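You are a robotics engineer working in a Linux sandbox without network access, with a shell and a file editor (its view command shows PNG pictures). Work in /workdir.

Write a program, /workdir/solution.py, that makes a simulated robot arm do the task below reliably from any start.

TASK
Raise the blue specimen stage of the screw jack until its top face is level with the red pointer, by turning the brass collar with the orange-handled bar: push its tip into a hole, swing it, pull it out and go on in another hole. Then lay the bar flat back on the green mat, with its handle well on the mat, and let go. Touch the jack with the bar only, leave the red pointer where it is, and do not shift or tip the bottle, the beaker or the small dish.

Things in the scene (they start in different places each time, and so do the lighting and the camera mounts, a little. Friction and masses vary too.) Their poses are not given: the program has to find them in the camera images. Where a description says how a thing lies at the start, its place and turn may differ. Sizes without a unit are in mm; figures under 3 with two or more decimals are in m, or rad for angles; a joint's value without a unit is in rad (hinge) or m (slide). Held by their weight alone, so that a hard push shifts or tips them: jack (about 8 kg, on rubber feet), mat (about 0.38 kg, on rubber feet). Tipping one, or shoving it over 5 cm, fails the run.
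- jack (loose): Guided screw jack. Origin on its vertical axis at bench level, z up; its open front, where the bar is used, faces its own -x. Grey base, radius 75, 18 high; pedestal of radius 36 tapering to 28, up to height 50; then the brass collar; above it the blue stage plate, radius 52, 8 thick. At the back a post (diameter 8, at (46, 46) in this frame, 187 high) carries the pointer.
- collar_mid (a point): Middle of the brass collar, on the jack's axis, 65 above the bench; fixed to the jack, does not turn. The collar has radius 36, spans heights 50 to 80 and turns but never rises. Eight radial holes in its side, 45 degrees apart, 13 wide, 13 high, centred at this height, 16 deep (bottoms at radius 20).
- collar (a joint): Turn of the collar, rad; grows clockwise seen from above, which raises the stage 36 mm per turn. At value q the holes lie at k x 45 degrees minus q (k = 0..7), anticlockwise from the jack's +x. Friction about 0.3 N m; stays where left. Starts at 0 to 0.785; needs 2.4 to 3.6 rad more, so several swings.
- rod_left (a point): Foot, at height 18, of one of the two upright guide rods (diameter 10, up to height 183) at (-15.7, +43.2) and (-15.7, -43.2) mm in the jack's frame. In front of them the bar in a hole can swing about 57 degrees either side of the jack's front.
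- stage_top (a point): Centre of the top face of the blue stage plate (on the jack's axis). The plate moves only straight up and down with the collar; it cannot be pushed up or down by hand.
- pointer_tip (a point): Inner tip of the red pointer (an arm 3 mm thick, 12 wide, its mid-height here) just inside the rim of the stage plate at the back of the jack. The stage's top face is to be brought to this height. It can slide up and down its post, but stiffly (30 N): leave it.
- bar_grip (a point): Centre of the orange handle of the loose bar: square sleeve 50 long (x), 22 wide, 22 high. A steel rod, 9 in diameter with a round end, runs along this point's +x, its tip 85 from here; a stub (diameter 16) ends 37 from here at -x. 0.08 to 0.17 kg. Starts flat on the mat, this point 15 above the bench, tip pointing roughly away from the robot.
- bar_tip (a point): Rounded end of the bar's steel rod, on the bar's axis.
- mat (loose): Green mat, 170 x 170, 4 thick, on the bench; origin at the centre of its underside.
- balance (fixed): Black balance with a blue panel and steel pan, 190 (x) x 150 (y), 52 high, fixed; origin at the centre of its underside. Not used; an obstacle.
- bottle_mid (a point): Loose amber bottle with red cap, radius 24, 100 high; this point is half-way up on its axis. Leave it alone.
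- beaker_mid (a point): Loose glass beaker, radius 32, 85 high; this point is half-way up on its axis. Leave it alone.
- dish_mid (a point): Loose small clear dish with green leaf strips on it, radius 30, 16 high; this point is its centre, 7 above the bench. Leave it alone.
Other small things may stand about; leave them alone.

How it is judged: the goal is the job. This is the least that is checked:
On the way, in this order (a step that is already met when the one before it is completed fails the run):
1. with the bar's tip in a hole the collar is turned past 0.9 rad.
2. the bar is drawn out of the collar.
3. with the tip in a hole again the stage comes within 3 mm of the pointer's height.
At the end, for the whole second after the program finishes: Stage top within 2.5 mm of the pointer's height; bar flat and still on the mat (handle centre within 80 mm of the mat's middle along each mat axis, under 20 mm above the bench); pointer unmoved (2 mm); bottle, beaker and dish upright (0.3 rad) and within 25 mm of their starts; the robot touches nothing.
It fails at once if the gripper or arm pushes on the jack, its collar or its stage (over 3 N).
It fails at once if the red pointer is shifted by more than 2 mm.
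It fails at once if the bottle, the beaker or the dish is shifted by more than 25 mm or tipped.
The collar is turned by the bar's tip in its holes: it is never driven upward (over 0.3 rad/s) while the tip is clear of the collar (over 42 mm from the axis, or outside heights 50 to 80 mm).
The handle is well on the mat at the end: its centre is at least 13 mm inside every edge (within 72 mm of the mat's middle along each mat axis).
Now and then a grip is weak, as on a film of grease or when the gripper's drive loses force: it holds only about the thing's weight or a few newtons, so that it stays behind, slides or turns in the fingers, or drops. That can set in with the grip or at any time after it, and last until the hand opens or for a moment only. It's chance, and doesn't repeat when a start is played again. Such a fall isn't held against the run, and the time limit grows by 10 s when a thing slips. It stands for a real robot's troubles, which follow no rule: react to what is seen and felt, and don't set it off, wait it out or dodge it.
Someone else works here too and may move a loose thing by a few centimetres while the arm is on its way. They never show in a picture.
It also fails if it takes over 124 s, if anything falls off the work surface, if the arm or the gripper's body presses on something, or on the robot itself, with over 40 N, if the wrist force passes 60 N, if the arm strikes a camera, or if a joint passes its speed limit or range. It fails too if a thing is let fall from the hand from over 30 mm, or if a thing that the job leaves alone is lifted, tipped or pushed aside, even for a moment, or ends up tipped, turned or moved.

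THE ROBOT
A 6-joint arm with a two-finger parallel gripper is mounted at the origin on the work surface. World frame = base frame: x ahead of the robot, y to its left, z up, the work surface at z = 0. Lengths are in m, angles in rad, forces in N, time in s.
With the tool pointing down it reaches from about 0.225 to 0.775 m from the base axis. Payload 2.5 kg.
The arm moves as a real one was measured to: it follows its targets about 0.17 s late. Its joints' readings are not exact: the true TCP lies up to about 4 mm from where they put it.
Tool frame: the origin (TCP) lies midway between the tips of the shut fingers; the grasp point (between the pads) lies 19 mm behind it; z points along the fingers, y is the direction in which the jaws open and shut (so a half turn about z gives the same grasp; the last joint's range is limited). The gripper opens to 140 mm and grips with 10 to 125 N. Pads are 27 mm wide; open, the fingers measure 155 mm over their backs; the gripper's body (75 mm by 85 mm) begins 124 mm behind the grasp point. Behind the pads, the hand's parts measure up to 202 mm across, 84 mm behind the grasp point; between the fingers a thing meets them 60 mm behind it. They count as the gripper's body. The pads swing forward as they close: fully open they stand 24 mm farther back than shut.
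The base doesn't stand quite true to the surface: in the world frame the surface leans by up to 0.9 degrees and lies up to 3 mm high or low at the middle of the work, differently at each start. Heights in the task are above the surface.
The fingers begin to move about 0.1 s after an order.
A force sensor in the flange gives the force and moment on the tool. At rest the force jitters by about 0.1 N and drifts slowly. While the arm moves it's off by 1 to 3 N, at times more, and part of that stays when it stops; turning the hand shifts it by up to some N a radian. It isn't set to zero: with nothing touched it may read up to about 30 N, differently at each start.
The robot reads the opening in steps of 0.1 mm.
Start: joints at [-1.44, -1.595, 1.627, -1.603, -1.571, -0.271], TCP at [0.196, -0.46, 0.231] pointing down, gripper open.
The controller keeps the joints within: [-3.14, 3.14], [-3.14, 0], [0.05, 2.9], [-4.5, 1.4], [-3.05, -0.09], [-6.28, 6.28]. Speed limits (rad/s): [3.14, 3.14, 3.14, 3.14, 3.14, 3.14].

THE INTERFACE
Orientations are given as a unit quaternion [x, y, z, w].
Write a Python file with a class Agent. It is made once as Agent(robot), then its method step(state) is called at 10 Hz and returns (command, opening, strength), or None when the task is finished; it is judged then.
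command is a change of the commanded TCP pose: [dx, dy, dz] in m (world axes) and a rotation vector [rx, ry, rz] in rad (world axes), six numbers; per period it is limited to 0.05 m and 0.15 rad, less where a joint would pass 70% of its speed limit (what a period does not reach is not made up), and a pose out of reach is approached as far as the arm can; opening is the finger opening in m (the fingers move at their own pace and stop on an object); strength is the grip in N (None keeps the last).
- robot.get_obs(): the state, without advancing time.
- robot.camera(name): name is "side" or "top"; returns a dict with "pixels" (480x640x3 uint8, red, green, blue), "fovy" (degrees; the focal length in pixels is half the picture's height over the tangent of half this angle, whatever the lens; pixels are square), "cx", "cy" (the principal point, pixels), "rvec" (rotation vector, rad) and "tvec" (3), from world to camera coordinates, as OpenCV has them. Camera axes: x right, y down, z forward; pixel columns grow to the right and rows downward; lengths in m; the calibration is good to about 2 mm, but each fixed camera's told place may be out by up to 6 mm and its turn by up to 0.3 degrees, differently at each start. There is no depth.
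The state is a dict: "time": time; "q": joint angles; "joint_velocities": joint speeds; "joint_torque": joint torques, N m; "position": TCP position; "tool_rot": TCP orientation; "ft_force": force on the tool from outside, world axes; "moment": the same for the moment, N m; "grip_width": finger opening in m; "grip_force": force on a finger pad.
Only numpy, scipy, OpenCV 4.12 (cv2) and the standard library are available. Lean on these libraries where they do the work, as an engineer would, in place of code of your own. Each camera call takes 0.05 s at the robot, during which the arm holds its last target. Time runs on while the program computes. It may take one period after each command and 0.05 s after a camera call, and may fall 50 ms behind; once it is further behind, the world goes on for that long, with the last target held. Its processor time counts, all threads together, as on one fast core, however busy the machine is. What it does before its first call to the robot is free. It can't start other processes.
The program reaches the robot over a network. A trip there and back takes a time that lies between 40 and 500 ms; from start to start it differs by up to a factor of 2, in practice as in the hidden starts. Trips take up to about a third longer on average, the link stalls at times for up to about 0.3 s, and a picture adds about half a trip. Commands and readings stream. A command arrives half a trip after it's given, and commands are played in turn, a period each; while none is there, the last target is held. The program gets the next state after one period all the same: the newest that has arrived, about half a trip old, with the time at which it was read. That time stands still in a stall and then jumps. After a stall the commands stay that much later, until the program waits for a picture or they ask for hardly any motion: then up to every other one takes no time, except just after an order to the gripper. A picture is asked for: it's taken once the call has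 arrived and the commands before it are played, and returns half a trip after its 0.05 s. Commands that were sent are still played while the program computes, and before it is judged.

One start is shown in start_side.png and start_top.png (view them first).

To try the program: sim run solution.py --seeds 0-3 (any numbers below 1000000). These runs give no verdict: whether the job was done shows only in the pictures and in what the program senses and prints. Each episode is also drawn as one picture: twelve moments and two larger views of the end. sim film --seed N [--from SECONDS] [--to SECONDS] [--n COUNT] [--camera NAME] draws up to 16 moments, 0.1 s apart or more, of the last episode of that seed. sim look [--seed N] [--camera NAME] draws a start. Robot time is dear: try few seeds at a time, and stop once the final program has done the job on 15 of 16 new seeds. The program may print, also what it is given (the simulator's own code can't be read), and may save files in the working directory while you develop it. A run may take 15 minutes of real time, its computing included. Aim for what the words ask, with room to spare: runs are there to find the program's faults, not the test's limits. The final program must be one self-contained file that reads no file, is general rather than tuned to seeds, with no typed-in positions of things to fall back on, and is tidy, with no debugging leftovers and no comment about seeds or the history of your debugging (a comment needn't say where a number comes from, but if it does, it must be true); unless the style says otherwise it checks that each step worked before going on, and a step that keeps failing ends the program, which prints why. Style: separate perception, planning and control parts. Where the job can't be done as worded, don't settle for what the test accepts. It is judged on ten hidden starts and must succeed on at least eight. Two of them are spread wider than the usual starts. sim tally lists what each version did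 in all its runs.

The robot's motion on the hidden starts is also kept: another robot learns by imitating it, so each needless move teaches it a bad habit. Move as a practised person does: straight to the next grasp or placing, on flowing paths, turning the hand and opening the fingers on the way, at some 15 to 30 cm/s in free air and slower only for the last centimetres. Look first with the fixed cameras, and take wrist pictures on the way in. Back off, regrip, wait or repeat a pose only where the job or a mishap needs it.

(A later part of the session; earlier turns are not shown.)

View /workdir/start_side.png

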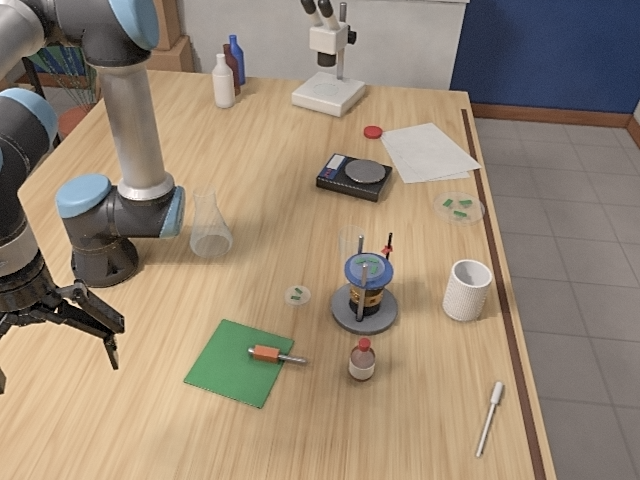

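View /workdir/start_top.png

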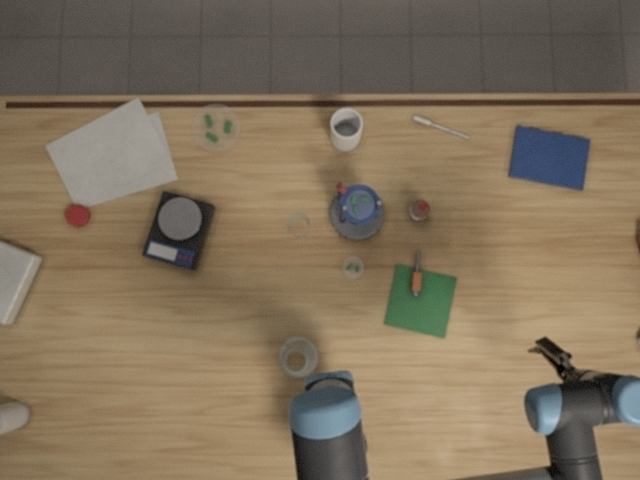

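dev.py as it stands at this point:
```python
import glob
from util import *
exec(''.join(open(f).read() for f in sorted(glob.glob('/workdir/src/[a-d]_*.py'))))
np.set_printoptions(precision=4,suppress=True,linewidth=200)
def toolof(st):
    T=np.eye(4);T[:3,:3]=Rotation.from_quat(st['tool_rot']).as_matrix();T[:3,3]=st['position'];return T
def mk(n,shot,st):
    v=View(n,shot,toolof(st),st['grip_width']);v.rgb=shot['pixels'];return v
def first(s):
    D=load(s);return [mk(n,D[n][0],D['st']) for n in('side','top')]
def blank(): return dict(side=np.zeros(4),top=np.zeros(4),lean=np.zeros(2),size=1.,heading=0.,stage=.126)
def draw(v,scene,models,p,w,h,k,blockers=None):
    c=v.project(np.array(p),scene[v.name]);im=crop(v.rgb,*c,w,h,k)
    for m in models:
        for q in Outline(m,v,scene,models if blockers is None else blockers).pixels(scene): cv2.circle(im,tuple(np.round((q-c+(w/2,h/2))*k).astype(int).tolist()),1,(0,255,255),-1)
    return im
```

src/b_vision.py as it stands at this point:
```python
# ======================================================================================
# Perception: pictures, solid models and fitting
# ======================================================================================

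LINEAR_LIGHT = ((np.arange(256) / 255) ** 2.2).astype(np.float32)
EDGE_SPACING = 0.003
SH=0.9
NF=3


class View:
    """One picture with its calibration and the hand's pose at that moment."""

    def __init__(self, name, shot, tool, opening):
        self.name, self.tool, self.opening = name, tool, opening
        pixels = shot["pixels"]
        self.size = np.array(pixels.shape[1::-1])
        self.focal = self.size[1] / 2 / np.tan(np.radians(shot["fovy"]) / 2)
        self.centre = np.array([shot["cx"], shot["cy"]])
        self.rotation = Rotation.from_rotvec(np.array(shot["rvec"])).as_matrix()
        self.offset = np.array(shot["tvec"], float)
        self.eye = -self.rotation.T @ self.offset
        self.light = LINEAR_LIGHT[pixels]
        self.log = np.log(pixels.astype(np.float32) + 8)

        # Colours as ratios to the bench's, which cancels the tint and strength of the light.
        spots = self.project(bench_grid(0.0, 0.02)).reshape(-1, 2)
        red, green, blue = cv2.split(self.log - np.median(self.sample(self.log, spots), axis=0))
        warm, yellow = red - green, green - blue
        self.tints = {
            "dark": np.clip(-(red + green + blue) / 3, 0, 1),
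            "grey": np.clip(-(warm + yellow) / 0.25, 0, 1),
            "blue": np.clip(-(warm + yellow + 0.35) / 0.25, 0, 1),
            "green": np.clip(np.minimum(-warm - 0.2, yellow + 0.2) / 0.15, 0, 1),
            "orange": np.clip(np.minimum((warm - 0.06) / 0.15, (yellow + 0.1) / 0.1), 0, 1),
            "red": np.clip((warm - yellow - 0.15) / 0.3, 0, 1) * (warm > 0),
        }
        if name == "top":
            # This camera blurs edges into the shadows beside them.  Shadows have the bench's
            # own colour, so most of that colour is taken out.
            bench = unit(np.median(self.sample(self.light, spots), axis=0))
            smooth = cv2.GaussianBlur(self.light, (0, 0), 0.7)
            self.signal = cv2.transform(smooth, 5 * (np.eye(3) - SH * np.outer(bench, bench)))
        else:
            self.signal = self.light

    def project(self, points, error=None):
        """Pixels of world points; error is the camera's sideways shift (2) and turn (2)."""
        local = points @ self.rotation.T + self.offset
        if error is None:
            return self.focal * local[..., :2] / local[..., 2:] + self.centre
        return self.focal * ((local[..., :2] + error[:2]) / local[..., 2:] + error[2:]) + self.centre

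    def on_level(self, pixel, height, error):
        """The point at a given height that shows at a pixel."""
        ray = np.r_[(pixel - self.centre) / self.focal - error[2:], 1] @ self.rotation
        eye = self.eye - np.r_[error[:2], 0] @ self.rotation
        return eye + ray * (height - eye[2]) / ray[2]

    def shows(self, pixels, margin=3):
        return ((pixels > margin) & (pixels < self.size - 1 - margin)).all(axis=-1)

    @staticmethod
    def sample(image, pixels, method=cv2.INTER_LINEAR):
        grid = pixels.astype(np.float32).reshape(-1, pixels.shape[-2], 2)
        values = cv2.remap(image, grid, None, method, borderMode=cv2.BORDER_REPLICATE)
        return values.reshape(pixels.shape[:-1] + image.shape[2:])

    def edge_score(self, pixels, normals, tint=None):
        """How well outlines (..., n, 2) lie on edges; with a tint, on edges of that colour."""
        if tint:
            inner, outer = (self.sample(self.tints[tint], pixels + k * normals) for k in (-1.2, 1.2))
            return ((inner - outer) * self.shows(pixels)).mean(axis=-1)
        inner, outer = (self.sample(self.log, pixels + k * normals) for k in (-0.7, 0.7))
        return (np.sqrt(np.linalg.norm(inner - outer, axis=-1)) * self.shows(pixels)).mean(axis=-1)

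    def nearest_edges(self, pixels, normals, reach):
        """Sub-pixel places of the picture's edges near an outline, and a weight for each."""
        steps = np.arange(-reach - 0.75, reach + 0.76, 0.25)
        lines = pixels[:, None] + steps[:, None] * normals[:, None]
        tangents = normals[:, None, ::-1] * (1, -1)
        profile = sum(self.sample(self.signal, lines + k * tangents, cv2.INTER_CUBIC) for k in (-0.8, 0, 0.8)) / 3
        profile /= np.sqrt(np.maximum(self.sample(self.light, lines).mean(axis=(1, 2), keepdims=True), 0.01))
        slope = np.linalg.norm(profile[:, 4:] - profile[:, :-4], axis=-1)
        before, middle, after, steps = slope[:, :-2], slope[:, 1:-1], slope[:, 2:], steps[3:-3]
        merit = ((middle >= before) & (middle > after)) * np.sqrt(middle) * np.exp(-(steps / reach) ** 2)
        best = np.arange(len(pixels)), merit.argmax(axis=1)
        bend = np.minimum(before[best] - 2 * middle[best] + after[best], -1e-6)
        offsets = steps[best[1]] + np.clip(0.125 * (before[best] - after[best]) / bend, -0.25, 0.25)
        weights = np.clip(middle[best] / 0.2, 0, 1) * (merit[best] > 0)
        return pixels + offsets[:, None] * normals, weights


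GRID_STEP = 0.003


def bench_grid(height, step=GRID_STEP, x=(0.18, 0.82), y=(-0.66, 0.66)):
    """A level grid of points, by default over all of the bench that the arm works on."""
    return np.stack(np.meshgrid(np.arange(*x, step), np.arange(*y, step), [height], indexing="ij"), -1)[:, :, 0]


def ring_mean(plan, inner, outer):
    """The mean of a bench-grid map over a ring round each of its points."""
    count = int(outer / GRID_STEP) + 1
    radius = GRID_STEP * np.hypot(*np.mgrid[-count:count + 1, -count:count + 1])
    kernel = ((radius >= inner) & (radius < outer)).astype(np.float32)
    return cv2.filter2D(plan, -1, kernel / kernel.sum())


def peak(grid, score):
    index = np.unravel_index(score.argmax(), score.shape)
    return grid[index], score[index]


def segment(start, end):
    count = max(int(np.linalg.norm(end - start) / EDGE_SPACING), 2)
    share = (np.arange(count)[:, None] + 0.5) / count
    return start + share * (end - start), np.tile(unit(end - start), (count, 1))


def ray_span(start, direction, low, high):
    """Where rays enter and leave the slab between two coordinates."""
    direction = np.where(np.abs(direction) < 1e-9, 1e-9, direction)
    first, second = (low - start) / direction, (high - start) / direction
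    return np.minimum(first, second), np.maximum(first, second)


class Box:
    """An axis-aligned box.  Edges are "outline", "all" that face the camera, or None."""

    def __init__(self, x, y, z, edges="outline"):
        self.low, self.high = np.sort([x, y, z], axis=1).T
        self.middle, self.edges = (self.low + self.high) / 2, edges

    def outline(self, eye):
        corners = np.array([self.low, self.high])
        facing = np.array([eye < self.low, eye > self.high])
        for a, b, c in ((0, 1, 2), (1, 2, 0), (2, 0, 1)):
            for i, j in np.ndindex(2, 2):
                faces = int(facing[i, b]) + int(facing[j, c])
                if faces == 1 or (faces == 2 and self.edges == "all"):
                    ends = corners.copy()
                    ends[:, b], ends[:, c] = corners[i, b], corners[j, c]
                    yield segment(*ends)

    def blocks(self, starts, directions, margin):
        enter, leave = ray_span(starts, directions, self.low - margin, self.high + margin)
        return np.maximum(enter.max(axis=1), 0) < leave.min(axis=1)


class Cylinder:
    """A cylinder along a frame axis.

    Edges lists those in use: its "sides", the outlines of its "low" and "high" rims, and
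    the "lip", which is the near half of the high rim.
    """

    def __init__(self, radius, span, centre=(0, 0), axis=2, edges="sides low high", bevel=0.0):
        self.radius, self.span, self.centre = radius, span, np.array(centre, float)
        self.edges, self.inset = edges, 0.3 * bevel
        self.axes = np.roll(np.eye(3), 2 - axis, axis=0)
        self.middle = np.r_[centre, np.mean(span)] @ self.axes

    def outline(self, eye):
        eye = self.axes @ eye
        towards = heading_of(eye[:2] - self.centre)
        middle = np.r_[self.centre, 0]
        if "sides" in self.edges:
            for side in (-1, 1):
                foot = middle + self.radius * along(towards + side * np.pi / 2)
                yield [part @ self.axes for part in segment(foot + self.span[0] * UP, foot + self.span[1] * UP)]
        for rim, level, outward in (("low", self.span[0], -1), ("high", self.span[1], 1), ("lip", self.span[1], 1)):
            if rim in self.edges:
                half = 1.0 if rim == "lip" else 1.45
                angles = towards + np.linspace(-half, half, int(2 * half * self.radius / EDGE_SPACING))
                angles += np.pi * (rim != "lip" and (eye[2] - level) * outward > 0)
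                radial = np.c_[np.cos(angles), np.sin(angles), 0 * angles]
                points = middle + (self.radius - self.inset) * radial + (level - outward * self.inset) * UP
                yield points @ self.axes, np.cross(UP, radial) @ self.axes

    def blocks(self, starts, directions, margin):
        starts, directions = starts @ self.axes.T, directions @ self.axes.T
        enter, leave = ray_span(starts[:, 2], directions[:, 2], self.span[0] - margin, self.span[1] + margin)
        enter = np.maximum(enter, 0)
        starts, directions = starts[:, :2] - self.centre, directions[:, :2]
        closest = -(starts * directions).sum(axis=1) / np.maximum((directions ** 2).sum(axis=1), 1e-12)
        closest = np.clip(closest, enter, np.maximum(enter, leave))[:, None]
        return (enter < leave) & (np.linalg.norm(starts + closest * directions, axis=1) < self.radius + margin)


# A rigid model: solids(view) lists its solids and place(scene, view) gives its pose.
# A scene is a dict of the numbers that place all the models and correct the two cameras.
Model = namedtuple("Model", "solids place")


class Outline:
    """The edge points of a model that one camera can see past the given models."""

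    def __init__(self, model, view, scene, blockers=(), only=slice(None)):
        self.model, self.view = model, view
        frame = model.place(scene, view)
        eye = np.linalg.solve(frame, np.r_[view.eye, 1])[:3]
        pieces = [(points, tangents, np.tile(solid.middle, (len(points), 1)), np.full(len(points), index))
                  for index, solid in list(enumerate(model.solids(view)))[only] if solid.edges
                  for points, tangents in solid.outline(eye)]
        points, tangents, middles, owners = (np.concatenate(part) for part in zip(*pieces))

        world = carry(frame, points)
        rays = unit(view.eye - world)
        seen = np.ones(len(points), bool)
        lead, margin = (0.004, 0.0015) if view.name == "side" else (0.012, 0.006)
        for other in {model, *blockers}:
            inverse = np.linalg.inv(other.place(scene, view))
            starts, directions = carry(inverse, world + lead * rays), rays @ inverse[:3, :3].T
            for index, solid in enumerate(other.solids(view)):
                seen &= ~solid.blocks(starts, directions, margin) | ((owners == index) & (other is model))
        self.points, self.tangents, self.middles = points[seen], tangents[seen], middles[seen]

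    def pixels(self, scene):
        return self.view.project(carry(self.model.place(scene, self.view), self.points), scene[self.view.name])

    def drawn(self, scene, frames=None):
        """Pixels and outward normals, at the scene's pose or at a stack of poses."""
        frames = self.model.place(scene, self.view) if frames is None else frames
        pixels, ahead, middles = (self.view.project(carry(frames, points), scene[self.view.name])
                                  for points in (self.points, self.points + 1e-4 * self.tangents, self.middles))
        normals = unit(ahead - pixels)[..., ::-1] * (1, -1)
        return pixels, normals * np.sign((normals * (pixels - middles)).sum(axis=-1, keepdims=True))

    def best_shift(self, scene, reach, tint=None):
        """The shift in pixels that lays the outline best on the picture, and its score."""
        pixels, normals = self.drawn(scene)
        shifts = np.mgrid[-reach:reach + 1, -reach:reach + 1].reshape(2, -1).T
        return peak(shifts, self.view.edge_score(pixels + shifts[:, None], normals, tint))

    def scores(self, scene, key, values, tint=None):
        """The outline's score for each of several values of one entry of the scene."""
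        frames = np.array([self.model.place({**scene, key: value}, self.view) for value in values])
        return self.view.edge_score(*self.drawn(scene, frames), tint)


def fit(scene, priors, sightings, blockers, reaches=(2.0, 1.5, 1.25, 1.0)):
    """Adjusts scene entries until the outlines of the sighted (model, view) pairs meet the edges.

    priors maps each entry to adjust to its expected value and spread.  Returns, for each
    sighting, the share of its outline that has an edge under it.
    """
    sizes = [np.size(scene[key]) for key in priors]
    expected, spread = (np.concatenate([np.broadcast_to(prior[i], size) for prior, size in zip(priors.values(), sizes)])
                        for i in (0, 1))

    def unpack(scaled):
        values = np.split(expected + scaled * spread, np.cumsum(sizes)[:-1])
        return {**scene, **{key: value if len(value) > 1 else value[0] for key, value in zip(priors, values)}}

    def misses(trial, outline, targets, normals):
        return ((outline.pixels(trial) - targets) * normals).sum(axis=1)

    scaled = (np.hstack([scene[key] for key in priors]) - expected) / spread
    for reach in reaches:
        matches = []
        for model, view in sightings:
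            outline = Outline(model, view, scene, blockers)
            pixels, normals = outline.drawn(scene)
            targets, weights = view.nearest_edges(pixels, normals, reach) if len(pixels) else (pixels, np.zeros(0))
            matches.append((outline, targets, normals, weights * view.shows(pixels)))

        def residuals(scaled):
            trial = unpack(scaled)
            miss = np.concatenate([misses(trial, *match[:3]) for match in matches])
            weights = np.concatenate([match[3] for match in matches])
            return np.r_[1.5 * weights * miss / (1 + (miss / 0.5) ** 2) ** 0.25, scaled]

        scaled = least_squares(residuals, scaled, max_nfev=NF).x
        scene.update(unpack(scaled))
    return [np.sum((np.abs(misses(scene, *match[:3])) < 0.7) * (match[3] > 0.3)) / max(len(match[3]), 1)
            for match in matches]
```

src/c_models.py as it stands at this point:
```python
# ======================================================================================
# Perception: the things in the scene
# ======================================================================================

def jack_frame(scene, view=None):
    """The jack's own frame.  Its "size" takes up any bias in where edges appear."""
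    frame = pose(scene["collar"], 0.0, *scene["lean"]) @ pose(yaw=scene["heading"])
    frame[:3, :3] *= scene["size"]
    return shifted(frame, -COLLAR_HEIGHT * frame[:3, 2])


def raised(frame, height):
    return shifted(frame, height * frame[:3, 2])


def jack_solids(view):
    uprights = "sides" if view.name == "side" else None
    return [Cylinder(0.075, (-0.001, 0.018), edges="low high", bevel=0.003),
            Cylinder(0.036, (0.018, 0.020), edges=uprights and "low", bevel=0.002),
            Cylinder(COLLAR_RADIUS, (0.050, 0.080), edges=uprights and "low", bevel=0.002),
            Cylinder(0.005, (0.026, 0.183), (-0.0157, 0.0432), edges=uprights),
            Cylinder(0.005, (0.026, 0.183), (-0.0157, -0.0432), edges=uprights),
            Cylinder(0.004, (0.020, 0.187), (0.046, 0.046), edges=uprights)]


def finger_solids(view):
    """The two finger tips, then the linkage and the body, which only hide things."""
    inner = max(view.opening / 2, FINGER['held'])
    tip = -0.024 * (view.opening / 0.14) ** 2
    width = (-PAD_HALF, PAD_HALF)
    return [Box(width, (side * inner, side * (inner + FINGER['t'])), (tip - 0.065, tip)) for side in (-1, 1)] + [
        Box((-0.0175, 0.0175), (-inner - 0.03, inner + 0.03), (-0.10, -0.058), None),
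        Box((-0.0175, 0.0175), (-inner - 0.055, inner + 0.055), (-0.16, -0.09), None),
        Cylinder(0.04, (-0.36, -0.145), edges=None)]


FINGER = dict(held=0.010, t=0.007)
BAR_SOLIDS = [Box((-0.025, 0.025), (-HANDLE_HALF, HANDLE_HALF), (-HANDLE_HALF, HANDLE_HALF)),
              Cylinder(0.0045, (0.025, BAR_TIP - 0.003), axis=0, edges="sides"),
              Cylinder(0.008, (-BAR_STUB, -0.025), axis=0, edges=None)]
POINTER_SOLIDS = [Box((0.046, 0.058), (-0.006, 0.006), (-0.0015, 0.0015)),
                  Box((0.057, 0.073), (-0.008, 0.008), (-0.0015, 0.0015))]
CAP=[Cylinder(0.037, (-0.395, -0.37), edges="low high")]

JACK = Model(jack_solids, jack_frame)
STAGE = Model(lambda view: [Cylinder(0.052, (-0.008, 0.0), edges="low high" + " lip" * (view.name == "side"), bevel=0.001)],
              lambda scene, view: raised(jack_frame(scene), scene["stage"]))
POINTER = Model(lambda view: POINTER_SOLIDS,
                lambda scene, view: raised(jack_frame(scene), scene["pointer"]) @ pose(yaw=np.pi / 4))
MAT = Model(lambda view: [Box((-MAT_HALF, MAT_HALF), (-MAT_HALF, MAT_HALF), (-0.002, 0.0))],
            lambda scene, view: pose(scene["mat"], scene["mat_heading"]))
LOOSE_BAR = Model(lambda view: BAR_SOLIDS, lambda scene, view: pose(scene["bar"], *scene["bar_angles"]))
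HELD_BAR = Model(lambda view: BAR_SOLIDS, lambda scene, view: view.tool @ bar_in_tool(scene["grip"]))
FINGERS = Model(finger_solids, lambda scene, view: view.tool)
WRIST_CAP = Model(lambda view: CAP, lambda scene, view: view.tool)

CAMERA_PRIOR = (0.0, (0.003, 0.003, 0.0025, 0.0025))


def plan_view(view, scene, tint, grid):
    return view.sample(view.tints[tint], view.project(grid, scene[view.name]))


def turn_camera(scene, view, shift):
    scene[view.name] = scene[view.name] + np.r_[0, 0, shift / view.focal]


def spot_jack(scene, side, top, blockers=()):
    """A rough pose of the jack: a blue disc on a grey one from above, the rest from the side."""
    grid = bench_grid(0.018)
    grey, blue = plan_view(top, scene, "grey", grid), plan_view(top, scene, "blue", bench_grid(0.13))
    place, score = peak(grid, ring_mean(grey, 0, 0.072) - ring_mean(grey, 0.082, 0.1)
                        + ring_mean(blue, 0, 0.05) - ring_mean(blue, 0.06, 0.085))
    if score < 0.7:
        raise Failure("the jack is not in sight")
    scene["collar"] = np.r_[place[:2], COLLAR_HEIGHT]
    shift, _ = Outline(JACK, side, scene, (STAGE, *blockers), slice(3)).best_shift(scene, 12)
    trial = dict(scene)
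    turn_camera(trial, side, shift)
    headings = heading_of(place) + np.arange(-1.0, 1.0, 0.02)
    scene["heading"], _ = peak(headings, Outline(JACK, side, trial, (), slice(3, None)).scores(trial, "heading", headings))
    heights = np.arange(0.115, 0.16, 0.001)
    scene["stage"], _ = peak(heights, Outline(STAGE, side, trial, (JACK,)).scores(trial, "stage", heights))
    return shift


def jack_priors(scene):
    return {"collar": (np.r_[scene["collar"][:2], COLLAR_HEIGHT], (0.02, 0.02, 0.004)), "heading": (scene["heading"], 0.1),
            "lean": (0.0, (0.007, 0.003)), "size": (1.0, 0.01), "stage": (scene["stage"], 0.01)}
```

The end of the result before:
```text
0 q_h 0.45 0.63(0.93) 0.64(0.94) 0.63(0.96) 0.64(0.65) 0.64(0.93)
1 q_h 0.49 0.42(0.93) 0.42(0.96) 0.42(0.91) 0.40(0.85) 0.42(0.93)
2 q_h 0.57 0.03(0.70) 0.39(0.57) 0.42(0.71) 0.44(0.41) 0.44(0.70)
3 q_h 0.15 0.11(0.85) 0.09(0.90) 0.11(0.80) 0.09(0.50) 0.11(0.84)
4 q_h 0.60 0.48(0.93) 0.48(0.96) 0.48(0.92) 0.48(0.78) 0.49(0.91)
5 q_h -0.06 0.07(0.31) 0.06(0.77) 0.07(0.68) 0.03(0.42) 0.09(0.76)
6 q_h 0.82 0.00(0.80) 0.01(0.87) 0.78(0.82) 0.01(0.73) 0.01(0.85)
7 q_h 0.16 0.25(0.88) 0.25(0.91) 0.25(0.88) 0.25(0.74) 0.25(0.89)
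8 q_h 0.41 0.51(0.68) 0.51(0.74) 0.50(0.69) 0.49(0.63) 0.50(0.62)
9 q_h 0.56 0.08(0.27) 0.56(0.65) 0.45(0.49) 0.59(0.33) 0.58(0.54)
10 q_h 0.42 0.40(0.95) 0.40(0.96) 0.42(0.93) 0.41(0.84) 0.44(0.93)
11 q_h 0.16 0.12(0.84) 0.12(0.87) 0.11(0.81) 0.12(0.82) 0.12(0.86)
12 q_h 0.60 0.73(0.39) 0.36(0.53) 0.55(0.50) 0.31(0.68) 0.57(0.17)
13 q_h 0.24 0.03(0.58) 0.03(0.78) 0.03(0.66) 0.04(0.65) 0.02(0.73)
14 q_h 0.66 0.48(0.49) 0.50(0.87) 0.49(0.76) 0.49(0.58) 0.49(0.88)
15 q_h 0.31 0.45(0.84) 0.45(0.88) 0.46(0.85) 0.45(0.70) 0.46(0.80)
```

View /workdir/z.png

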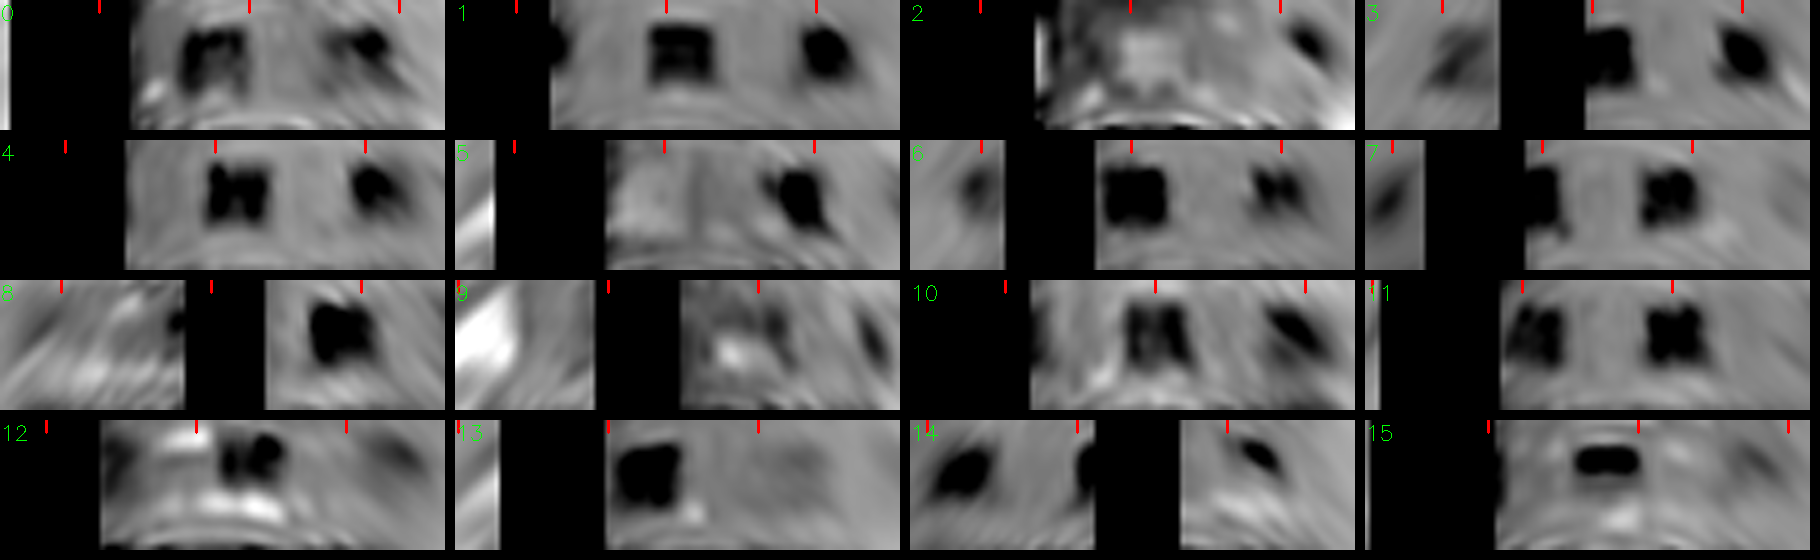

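```bash
cd /workdir; python3 - <<'E'
s=open('src/b_vision.py').read()
s=s.replace("\nSH=0.9\nNF=3","").replace("SH *","0.9 *").replace("max_nfev=NF","max_nfev=3")
s=s.replace('''    """An axis-aligned box.  Edges are "outline", "all" that face the camera, or None."""''','''    """An axis-aligned box.  One without edges only hides other things."""''').replace('edges="outline"','edges=True')
s=s.replace('''                faces = int(facing[i, b]) + int(facing[j, c])
                if faces == 1 or (faces == 2 and self.edges == "all"):''','''                if facing[i, b] != facing[j, c]:''')
s=s.replace('''        grid = pixels.astype''','''        if pixels.size == 0:
            return np.zeros(pixels.shape[:-1] + image.shape[2:], image.dtype)
        grid = pixels.astype''')
s=s.replace('''            return ((inner - outer) * self.shows(pixels)).mean(axis=-1)
        inner, outer = (self.sample(self.log, pixels + k * normals) for k in (-0.7, 0.7))
        return (np.sqrt(np.linalg.norm(inner - outer, axis=-1)) * self.shows(pixels)).mean(axis=-1)
''','''            contrast = inner - outer
        else:
            inner, outer = (self.sample(self.log, pixels + k * normals) for k in (-0.7, 0.7))
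            contrast = np.sqrt(np.linalg.norm(inner - outer, axis=-1))
        return (contrast * self.shows(pixels)).sum(axis=-1) / max(pixels.shape[-2], 10)
''')
s=s.replace('''        world = carry(frame, points)
        rays = unit(view.eye - world)
        seen = np.ones(len(points), bool)
        lead, margin = (0.004, 0.0015) if view.name == "side" else (0.012, 0.006)
        for other in {model, *blockers}:
            inverse = np.linalg.inv(other.place(scene, view))
            starts, directions = carry(inverse, world + lead * rays), rays @ inverse[:3, :3].T
            for index, solid in enumerate(other.solids(view)):
                seen &= ~solid.blocks(starts, directions, margin) | ((owners == index) & (other is model))
''','''        world = carry(frame, points)
        seen = np.ones(len(points), bool)
        for other in {model, *blockers}:
            for index, hidden in enumerate(hidden_by(other, world, view, scene)):
                seen &= ~hidden | ((owners == index) & (other is model))
''')
s=s.replace('''class Outline:''','''def hidden_by(model, points, view, scene):
    """For each solid of a model, the world points that it hides or all but hides."""
    lead, margin = (0.004, 0.0015) if view.name == "side" else (0.012, 0.006)
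    rays = unit(view.eye - points)
    inverse = np.linalg.inv(model.place(scene, view))
    starts, directions = carry(inverse, points + lead * rays), rays @ inverse[:3, :3].T
    return [solid.blocks(starts, directions, margin) for solid in model.solids(view)]


class Outline:''')
s=s.replace("view.nearest_edges(pixels, normals, reach) if len(pixels) else (pixels, np.zeros(0))","view.nearest_edges(pixels, normals, reach)")
open('src/b_vision.py','w').write(s)
E
cat > src/c_models.py <<'E'
# ======================================================================================
# Perception: the things in the scene
# ======================================================================================

def jack_frame(scene, view=None):
    """The jack's own frame.  Its "size" takes up any bias in where edges appear."""
    frame = pose(scene["collar"], 0.0, *scene["lean"]) @ pose(yaw=scene["heading"])
    frame[:3, :3] *= scene["size"]
    return raised(frame, -COLLAR_HEIGHT)


def raised(frame, height):
    return shifted(frame, height * frame[:3, 2])


def hand_frame(scene, view):
    return shifted(view.tool, scene["hand"])


def jack_solids(view):
    """Base, foot of the pedestal, collar, guide rods and post.  From above only the base is sharp."""
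    rim, sides = ("low", "sides") if view.name == "side" else (None, None)
    return [Cylinder(0.075, (-0.001, 0.018), edges="low high", bevel=0.003),
            Cylinder(0.036, (0.018, 0.020), edges=rim, bevel=0.002),
            Cylinder(COLLAR_RADIUS, (0.050, 0.080), edges=rim, bevel=0.002),
            Cylinder(0.005, (0.026, 0.183), (-0.0157, 0.0432), edges=sides),
            Cylinder(0.005, (0.026, 0.183), (-0.0157, -0.0432), edges=sides),
            Cylinder(0.004, (0.020, 0.187), (0.046, 0.046), edges=sides)]


def stage_solids(view):
    return [Cylinder(0.052, (-0.008, 0.0), edges="low high lip" if view.name == "side" else "low high", bevel=0.001)]


def finger_solids(view):
    """The two finger tips, then the linkage and the body, which only hide things."""
    inner = max(view.opening / 2, FINGER['held'])
    tip = -0.024 * (view.opening / 0.14) ** 2
    width = (-PAD_HALF, PAD_HALF)
    return [Box(width, (side * inner, side * (inner + FINGER['t'])), (tip - 0.065, tip)) for side in (-1, 1)] + [
        Box((-0.0175, 0.0175), (-inner - 0.03, inner + 0.03), (-0.10, -0.058), edges=False),
        Box((-0.0175, 0.0175), (-inner - 0.055, inner + 0.055), (-0.16, -0.09), edges=False),
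        Cylinder(0.04, (-0.36, -0.145), edges=None)]


def bar_solids(view):
    return [Box((-0.025, 0.025), (-HANDLE_HALF, HANDLE_HALF), (-HANDLE_HALF, HANDLE_HALF)),
            Cylinder(0.0045, (0.025, BAR_TIP - 0.003), axis=0, edges="sides"),
            Cylinder(0.008, (-BAR_STUB, -0.025), axis=0, edges=None)]


FINGER = dict(held=0.010, t=0.007)
CAP=[Cylinder(0.037, (-0.395, -0.37), edges="low high")]

JACK = Model(jack_solids, jack_frame)
STAGE = Model(stage_solids, lambda scene, view: raised(jack_frame(scene), scene["stage"]))
POINTER_ARM = Model(lambda view: [Box((0.046, 0.065), (-0.006, 0.006), (-0.0015, 0.0015))],
                    lambda scene, view: raised(jack_frame(scene), scene["pointer"]) @ pose(yaw=np.pi / 4))
POINTER_SLIDE = Model(lambda view: [Box((0.038, 0.054), (0.038, 0.054), (-0.0015, 0.0015))],
                      lambda scene, view: raised(jack_frame(scene), scene["pointer"]))
MAT = Model(lambda view: [Box((-MAT_HALF, MAT_HALF), (-MAT_HALF, MAT_HALF), (0.0, MAT_THICKNESS))],
            lambda scene, view: pose((*scene["mat"], scene["bench"]), scene["mat_heading"]))
LOOSE_BAR = Model(bar_solids, lambda scene, view: pose(scene["bar"] + scene["bench"] * UP, *scene["bar_angles"]))
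HELD_BAR = Model(bar_solids, lambda scene, view: hand_frame(scene, view) @ bar_in_tool(scene["grip"]))
FINGERS = Model(finger_solids, hand_frame)
WRIST_CAP = Model(lambda view: CAP, hand_frame)

CAMERA_PRIOR = (0.0, (0.003, 0.003, 0.0025, 0.0025))
CAMERAS = {"side": CAMERA_PRIOR, "top": CAMERA_PRIOR}
RESTING_HEIGHT = MAT_THICKNESS + HANDLE_HALF

Obstacle = namedtuple("Obstacle", "place radius")


class Perception:
    """Keeps the scene up to date from pictures."""

    def __init__(self):
        self.scene = {"side": np.zeros(4), "top": np.zeros(4), "hand": np.zeros(3), "bench": 0.0,
                      "lean": np.zeros(2), "size": 1.0, "heading": 0.0, "stage": 0.13, "pointer": 0.15,
                      "grip": GRIP.copy()}
        self.pointer_readings = []
        self.obstacles = []

    # -- Looks

    def survey(self, side, top):
        """The first look, with the arm out of the way."""
        self.spot_jack(side, top, ())
        self.fit_jack((side, top), CAMERAS, [], ())
        self.read_pointer(side, ())
        self.scene["holes"] = self.read_holes(side, ())
        self.spot_obstacles(side, top)
        if not self.spot_mat(top):
            raise Failure("the mat is not in sight")
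        if not self.spot_bar(None, top, ()):
            raise Failure("the bar is not in sight")

    def locate_bar(self, side, top):
        """Places the loose bar against the open hand, which is close to it."""
        scene = self.scene
        self.lock_camera(FINGERS, side, "dark")
        self.lock_camera(WRIST_CAP, top, "blue")
        blockers = (FINGERS, JACK, STAGE)
        mat_seen = self.spot_mat(top)
        if not self.spot_bar(side, top, blockers):
            return False
        sightings = [(LOOSE_BAR, top), (LOOSE_BAR, side), (FINGERS, side), (WRIST_CAP, top)]
        priors = {**CAMERAS, "bench": (0.0, 0.004), "bar": (scene["bar"], 0.01),
                  "bar_angles": (scene["bar_angles"], (0.1, 0.1, 0.02))}
        if mat_seen and self.bar_on_mat(0.005):
            scene["bench"] += scene["bar"][2] - RESTING_HEIGHT
            scene["bar"][2], scene["bar_angles"][1] = RESTING_HEIGHT, 0.0
            sightings += [(MAT, side), (MAT, top)]
            priors.update(bar=(scene["bar"], (0.01, 0.01, 0.0002)), bar_angles=(scene["bar_angles"], (0.1, 0.005, 0.005)),
                          mat=(scene["mat"], 0.01), mat_heading=(scene["mat_heading"], 0.1))
        support = self.support = fit(scene, priors, sightings, (*blockers, LOOSE_BAR))
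        return max(support[:2]) > 0.4

    def align(self, side, top):
        """Places the jack against the bar in the hand.  False if that bar cannot be made out."""
        scene = self.scene
        blockers = (FINGERS, HELD_BAR)
        self.lock_camera(FINGERS, side, "dark", blockers)
        if not self.spot_grip(side):
            return False
        self.lock_camera(HELD_BAR, top, "orange", blockers)
        self.spot_jack(side, top, blockers)
        priors = {**CAMERAS, "grip": (scene["grip"], (0.005, 0.005, 0.1))}
        support = self.support = self.fit_jack((side, top), priors, [(HELD_BAR, side), (HELD_BAR, top), (FINGERS, side)], blockers)
        self.read_pointer(side, blockers)
        self.spot_obstacles(side, top)
        self.spot_mat(top)
        return min(support) > 0.3

    def glance(self, side):
        """Reads the stage's height.  Returns how far the jack and the bar in the hand have shifted."""
        scene, blockers = self.scene, (FINGERS, HELD_BAR)
        trial = dict(scene)
        shift, _ = Outline(JACK, side, scene, (STAGE, *blockers)).best_shift(scene, 12)
        self.turn_camera(trial, side, shift)
        trial["stage"] = self.spot_stage(side, trial)
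        fit(trial, {"side": (scene["side"], 0.003), "stage": (trial["stage"], 0.01)},
            [(JACK, side), (STAGE, side)], (JACK, STAGE, *blockers), (1.5, 1.0))
        scene["stage"] = trial["stage"]
        return trial

    # -- Rough searches

    @staticmethod
    def turn_camera(scene, view, shift):
        scene[view.name] = scene[view.name] + np.r_[0, 0, shift / view.focal]

    def lock_camera(self, model, view, tint, blockers=()):
        """Corrects a camera by where it shows something that the arm carries."""
        shift, score = Outline(model, view, self.scene, blockers).best_shift(self.scene, 10, tint)
        if score > 0.1:
            self.turn_camera(self.scene, view, shift)

    def plan_view(self, view, tint, grid):
        return view.sample(view.tints[tint], view.project(grid, self.scene[view.name]))

    def spot_jack(self, side, top, blockers):
        """A blue disc on a grey one from above; height and heading from the side."""
        scene = self.scene
        grid = bench_grid(0.018)
        grey, blue = self.plan_view(top, "grey", grid), self.plan_view(top, "blue", bench_grid(0.13))
        place, score = peak(grid, ring_mean(grey, 0, 0.072) - ring_mean(grey, 0.082, 0.1)
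                            + ring_mean(blue, 0, 0.05) - ring_mean(blue, 0.06, 0.085))
        if score < 0.7:
            raise Failure("the jack is not in sight")
        start = scene["collar"] = np.r_[place[:2], COLLAR_HEIGHT]
        shift, _ = Outline(JACK, side, scene, (STAGE, *blockers), slice(3)).best_shift(scene, 12)

        def misses(point):
            return np.concatenate([view.project(start, scene[view.name]) + moved - view.project(point, scene[view.name])
                                   for view, moved in ((side, shift), (top, 0))])

        solution = least_squares(misses, start)
        scene["collar"] = solution.x
        self.turn_camera(scene, side, solution.fun[:2])
        self.turn_camera(scene, top, solution.fun[2:])
        headings = heading_of(place) + np.arange(-1.0, 1.0, 0.02)
        uprights = Outline(JACK, side, scene, (STAGE,), slice(3, None))
        scene["heading"], _ = peak(headings, uprights.scores(scene, "heading", headings))
        scene["stage"] = self.spot_stage(side, scene)

    @staticmethod
    def spot_stage(side, scene):
        heights = np.arange(0.115, 0.16, 0.001)
        return peak(heights, Outline(STAGE, side, scene, (JACK,)).scores(scene, "stage", heights))[0]

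    def spot_mat(self, top):
        """The smallest rectangle round the largest green patch.  False if much of it is hidden."""
        grid = bench_grid(self.scene["bench"] + MAT_THICKNESS)
        green = (self.plan_view(top, "green", grid) > 0.5).astype(np.uint8)
        count, labels, stats, _ = cv2.connectedComponentsWithStats(green)
        if count < 2:
            return False
        patch = grid[labels == 1 + stats[1:, cv2.CC_STAT_AREA].argmax(), :2]
        middle, sides, degrees = cv2.minAreaRect(patch.astype(np.float32))
        if np.abs(np.array(sides) - 2 * MAT_HALF).max() > 0.015:
            return False
        self.scene.update(mat=np.array(middle), mat_heading=np.radians(degrees))
        return True

    def spot_bar(self, side, top, blockers):
        """The orange handle from above, its height from the side if given, then the rod's direction."""
        scene = self.scene
        grid = bench_grid(scene["bench"] + RESTING_HEIGHT)
        orange = self.plan_view(top, "orange", grid)
        place, score = peak(grid, ring_mean(orange, 0, 0.012) - ring_mean(orange, 0.035, 0.05))
        if score < 0.2:
            return False
        near = np.linalg.norm(grid - place, axis=-1) < 0.035
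        place = np.average(grid[near], axis=0, weights=orange[near])
        views = [top]
        if side and side.shows(side.project(place, scene["side"]), 15):
            views.append(side)
            ray = place + np.arange(-0.015, 0.07, 0.001)[:, None] * unit(top.eye - place)
            blurred = cv2.GaussianBlur(side.tints["orange"], (0, 0), 4)
            higher, score = peak(ray, side.sample(blurred, side.project(ray, scene["side"])))
            place = higher if score > 0.25 else place
        scene["bar"] = place - scene["bench"] * UP

        def sweep(middle, changes):
            trial = {**scene, "bar_angles": middle}
            scores = sum(Outline(LOOSE_BAR, view, trial, blockers).scores(trial, "bar_angles", middle + changes)
                         for view in views)
            return peak(middle + changes, scores)

        turns = np.outer(np.arange(-0.4, 0.41, 0.04), (1, 0, 0))
        angles, _ = max((sweep(np.array([yaw, 0, 0]), turns) for yaw in np.arange(-3, 5) * np.pi / 4),
                        key=lambda found: found[1])
        if len(views) > 1:
            angles, _ = sweep(angles, np.outer(np.arange(-0.6, 0.61, 0.04), (0, 1, 0)))
        scene["bar_angles"] = angles
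        return True

    def spot_grip(self, side, scene=None):
        """How the bar sits between the fingers: the handle's place, then the rod's pitch."""
        scene = scene or self.scene
        slides = np.mgrid[-0.012:0.0121:0.002, -0.008:0.0081:0.002, 0:1].reshape(3, -1).T
        turns = np.outer(np.arange(-0.8, 0.81, 0.025), (0, 0, 1))
        for changes, tint in ((slides, "orange"), (turns, None), (slides / 2, "orange")):
            outline = Outline(HELD_BAR, side, scene, (FINGERS, STAGE), slice(1) if tint else slice(None))
            grips = scene["grip"] + changes
            scene["grip"], score = peak(grips, outline.scores(scene, "grip", grips, tint))
        return score > 0.1

    def spot_obstacles(self, side, top):
        """The bottle by its red cap and the beaker by its pale rim, if they stand near the jack."""
        self.obstacles = []
        x, y = self.scene["collar"][:2]
        for height, radius in ((0.097, 0.024), (0.085, 0.032)):
            grid = bench_grid(height + self.scene["bench"], x=(x - 0.28, x + 0.15), y=(y - 0.3, y + 0.3))
            if radius < 0.03:
                scores = [ring_mean(self.plan_view(view, "red", grid), 0, 0.009) for view in (side, top)]
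            else:
                rims = (self.plan_view(view, "pale", grid) for view in (side, top))
                scores = [ring_mean(rim, 0.0285, 0.0335) - np.maximum(ring_mean(rim, 0.035, 0.041), ring_mean(rim, 0.02, 0.026)) for rim in rims]
            score = cv2.dilate(scores[0], np.ones((5, 5))) + scores[1]
            place, best = peak(grid, score * (np.linalg.norm(grid[..., :2] - (x, y), axis=-1) > 0.105))
            self.obstacles.append((place[:2], best, score, grid))

    # -- Measurements

    def fit_jack(self, views, priors, sightings, blockers):
        """Fits the jack along with other sightings and returns the support of those."""
        scene = self.scene
        priors = {**priors, "collar": ((*scene["collar"][:2], COLLAR_HEIGHT), (0.02, 0.02, 0.004)),
                  "heading": (scene["heading"], 0.1), "stage": (scene["stage"], 0.01),
                  "lean": (0.0, (0.007, 0.003)), "size": (0.99, 0.01)}
        own = [(model, view) for view in views for model in (JACK, STAGE)]
        support = fit(scene, priors, own + sightings, (JACK, STAGE, *blockers))
        if min(support[:2]) < 0.5:
            raise Failure("the jack's outline does not match the side picture")
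        return support[len(own):]

    def read_pointer(self, side, blockers):
        scene, parts = self.scene, (POINTER_ARM, POINTER_SLIDE)
        blockers = (JACK, *parts, *blockers)
        heights = scene["stage"] + np.arange(0.008, 0.028, 0.0005)
        if self.pointer_readings:
            heights = scene["pointer"] + np.arange(-0.004, 0.004, 0.0005)
        scores = sum(Outline(part, side, scene, blockers).scores(scene, "pointer", heights, "red") for part in parts)
        scene["pointer"], _ = peak(heights, scores)
        support = fit(scene, {"pointer": (scene["pointer"], 0.003)}, [(part, side) for part in parts], blockers, (1.25, 1.0))
        if max(support) > 0.4:
            self.pointer_readings.append(scene["pointer"])
        if not self.pointer_readings:
            raise Failure("the pointer is not in sight")
        scene["pointer"] = np.mean(self.pointer_readings)

    def read_holes(self, side, blockers, scene=None):
        """For a range of world headings of a hole, how well each suits the collar's picture.

        A hole can look darker or brighter than the brass round it, so only sizes of contrast count.
        """
        scene = scene or self.scene
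        frame = jack_frame(scene)
        aside = np.radians(np.arange(-66, 66.1, 1.5))
        headings = heading_of(side.eye - scene["collar"]) + aside
        local = headings - scene["heading"]
        wall = COLLAR_RADIUS * np.c_[np.cos(local), np.sin(local), 0 * local] + np.arange(0.053, 0.0781, 0.001)[:, None, None] * UP
        points = carry(frame, wall.reshape(-1, 3))
        hidden = hidden_by(JACK, points, side, scene)[3:]
        hidden += [part for model in blockers for part in hidden_by(model, points, side, scene)]
        hidden = np.any(hidden, axis=0).reshape(wall.shape[:2]).any(axis=0)
        weights = np.cos(aside) * (np.convolve(hidden, np.ones(3), "same") == 0)
        strip = side.sample(side.log, side.project(points, scene["side"]), cv2.INTER_CUBIC).mean(axis=1).reshape(wall.shape[:2])

        off_hole = np.abs(wrap(headings - HOLE_HEADINGS[:, None], HOLE_PITCH)) - HOLE_WIDTH / 2 / COLLAR_RADIUS
        inside, at_wall = np.clip(0.5 - off_hole / 0.06, 0, 1), np.exp(-(off_hole / 0.06) ** 2)
        brass = (strip[1:4].mean(axis=0) + strip[21:24].mean(axis=0)) / 2
        cues = ((1.0, inside, np.abs(strip[9:17] - brass)),
                (1.0, at_wall, np.abs(np.gradient(strip[8:18], axis=1))),
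                (0.5, inside, np.abs(np.gradient(strip, axis=0))[16:21]))
        trend = np.c_[weights, weights * aside]
        detrend = weights[:, None] * (np.eye(len(aside)) - trend @ np.linalg.pinv(trend))
        return sum(share * unit(pattern @ detrend) @ unit(np.sqrt(cue.mean(axis=0)) @ detrend)
                   for share, pattern, cue in cues) / 2.5

    def bar_on_mat(self, margin):
        """Whether the loose bar lies low on the mat, with its handle this far inside every edge."""
        scene = self.scene
        local = (scene["bar"] - (*scene["mat"], 0)) @ pose(yaw=scene["mat_heading"])[:3, :3]
        return np.abs(local[:2]).max() < MAT_HALF - margin and scene["bar"][2] < 0.03


HOLE_HEADINGS = np.arange(0, HOLE_PITCH, 0.01)


E
sed -i 's|            "blue": np.clip|            "pale": np.clip(-(warm + yellow) / 0.2, -0.3, 1),\n&|' src/b_vision.py
cat > t11.py <<'E'
from dev import *
import time
a=[]
for s in range(16):
    side,top=first(s);P=Perception();t=time.time();P.survey(side,top);sc=P.scene;t=time.time()-t
    o=[]
    for p,b,S,g in P.obstacles:
        d=p-sc['collar'][:2];m=(np.linalg.norm(g[...,:2]-p,axis=-1)>.05)&(np.linalg.norm(g[...,:2]-sc['collar'][:2],axis=-1)>.105)
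        o.append('r%.0f a%.0f s%.2f/%.2f'%(np.hypot(*d)*1e3,np.degrees(wrap(heading_of(d)-sc['heading']-np.pi)),b,S[m].max()))
    h=sc['holes'];print(s,'%.2fs'%t,'q %.2f (%.2f) gap %.2f'%((sc['heading']-HOLE_HEADINGS[h.argmax()])%HOLE_PITCH,h.max(),(sc['pointer']-sc['stage'])/LEAD),sc['bar'][:2],'%.2f'%sc['bar_angles'][0],o)
    im=draw(top,sc,(MAT,LOOSE_BAR),(.52,0,0),400,200,1.2);c=top.project(np.array((.52,0,0)),sc['top'])
    for (p,*_),z in zip(P.obstacles,(.097,.085)): cv2.circle(im,tuple(((top.project(np.r_[p,z],sc['top'])-c+(200,100))*1.2).astype(int).tolist()),22,(255,255,0))
    a.append(im)
save('z.png',grid(a,4))
E
python3 t11.py
```

View /workdir/z.png

```text
0 0.57s q 0.64 (0.82) gap 2.91 [0.523  0.2708] 0.24 ['r167 a89 s2.00/0.96', 'r129 a-61 s0.08/0.07']
1 0.44s q 0.41 (0.90) gap 3.09 [ 0.5215 -0.2608] 0.59 ['r177 a-75 s1.99/0.96', 'r160 a94 s0.20/0.14']
2 0.50s q 0.41 (0.50) gap 3.03 [0.3942 0.1999] -0.32 ['r168 a-75 s1.36/0.31', 'r171 a94 s0.19/0.11']
3 0.58s q 0.10 (0.72) gap 3.29 [ 0.385  -0.3195] -0.28 ['r162 a-77 s1.98/0.76', 'r150 a-81 s0.18/0.13']
4 0.43s q 0.48 (0.87) gap 3.01 [0.4736 0.2607] -0.00 ['r175 a-88 s1.99/0.97', 'r143 a-91 s0.15/0.13']
5 0.41s q 0.05 (0.59) gap 3.39 [0.3887 0.2684] 0.55 ['r174 a72 s1.93/0.95', 'r316 a-42 s0.10/0.10']
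6 0.51s q 0.01 (0.79) gap 2.37 [ 0.495  -0.2377] -0.12 ['r161 a83 s1.94/0.94', 'r158 a-101 s0.13/0.12']
7 0.46s q 0.25 (0.83) gap 3.40 [ 0.4156 -0.3394] 0.32 ['r190 a72 s1.99/0.79', 'r219 a62 s0.13/0.12']
8 0.43s q 0.49 (0.67) gap 3.09 [ 0.5234 -0.3561] 0.55 ['r157 a82 s2.00/0.88', 'r153 a-105 s0.12/0.10']
9 0.52s q 0.59 (0.49) gap 3.02 [ 0.4194 -0.4395] -0.16 ['r161 a98 s1.91/0.64', 'r272 a-106 s0.14/0.10']
10 0.37s q 0.41 (0.88) gap 3.02 [ 0.4474 -0.4119] 0.04 ['r171 a100 s1.81/0.72', 'r121 a-84 s0.15/0.09']
11 0.37s q 0.11 (0.83) gap 3.55 [0.4899 0.1768] -0.08 ['r181 a-86 s1.96/0.89', 'r195 a-34 s0.13/0.13']
12 0.51s q 0.32 (0.46) gap 3.30 [0.533  0.4346] -0.63 ['r172 a-96 s1.88/0.98', 'r116 a-97 s0.15/0.10']
13 0.41s q 0.04 (0.71) gap 3.55 [0.4949 0.3687] 0.63 ['r162 a-84 s1.94/0.74', 'r159 a83 s0.13/0.11']
14 0.43s q 0.50 (0.74) gap 2.90 [ 0.5088 -0.2741] 1.11 ['r172 a-78 s1.99/0.96', 'r160 a82 s0.20/0.18']
15 0.39s q 0.45 (0.77) gap 2.89 [ 0.4883 -0.4486] 0.55 ['r163 a-98 s1.95/1.00', 'r125 a-85 s0.22/0.16']
```

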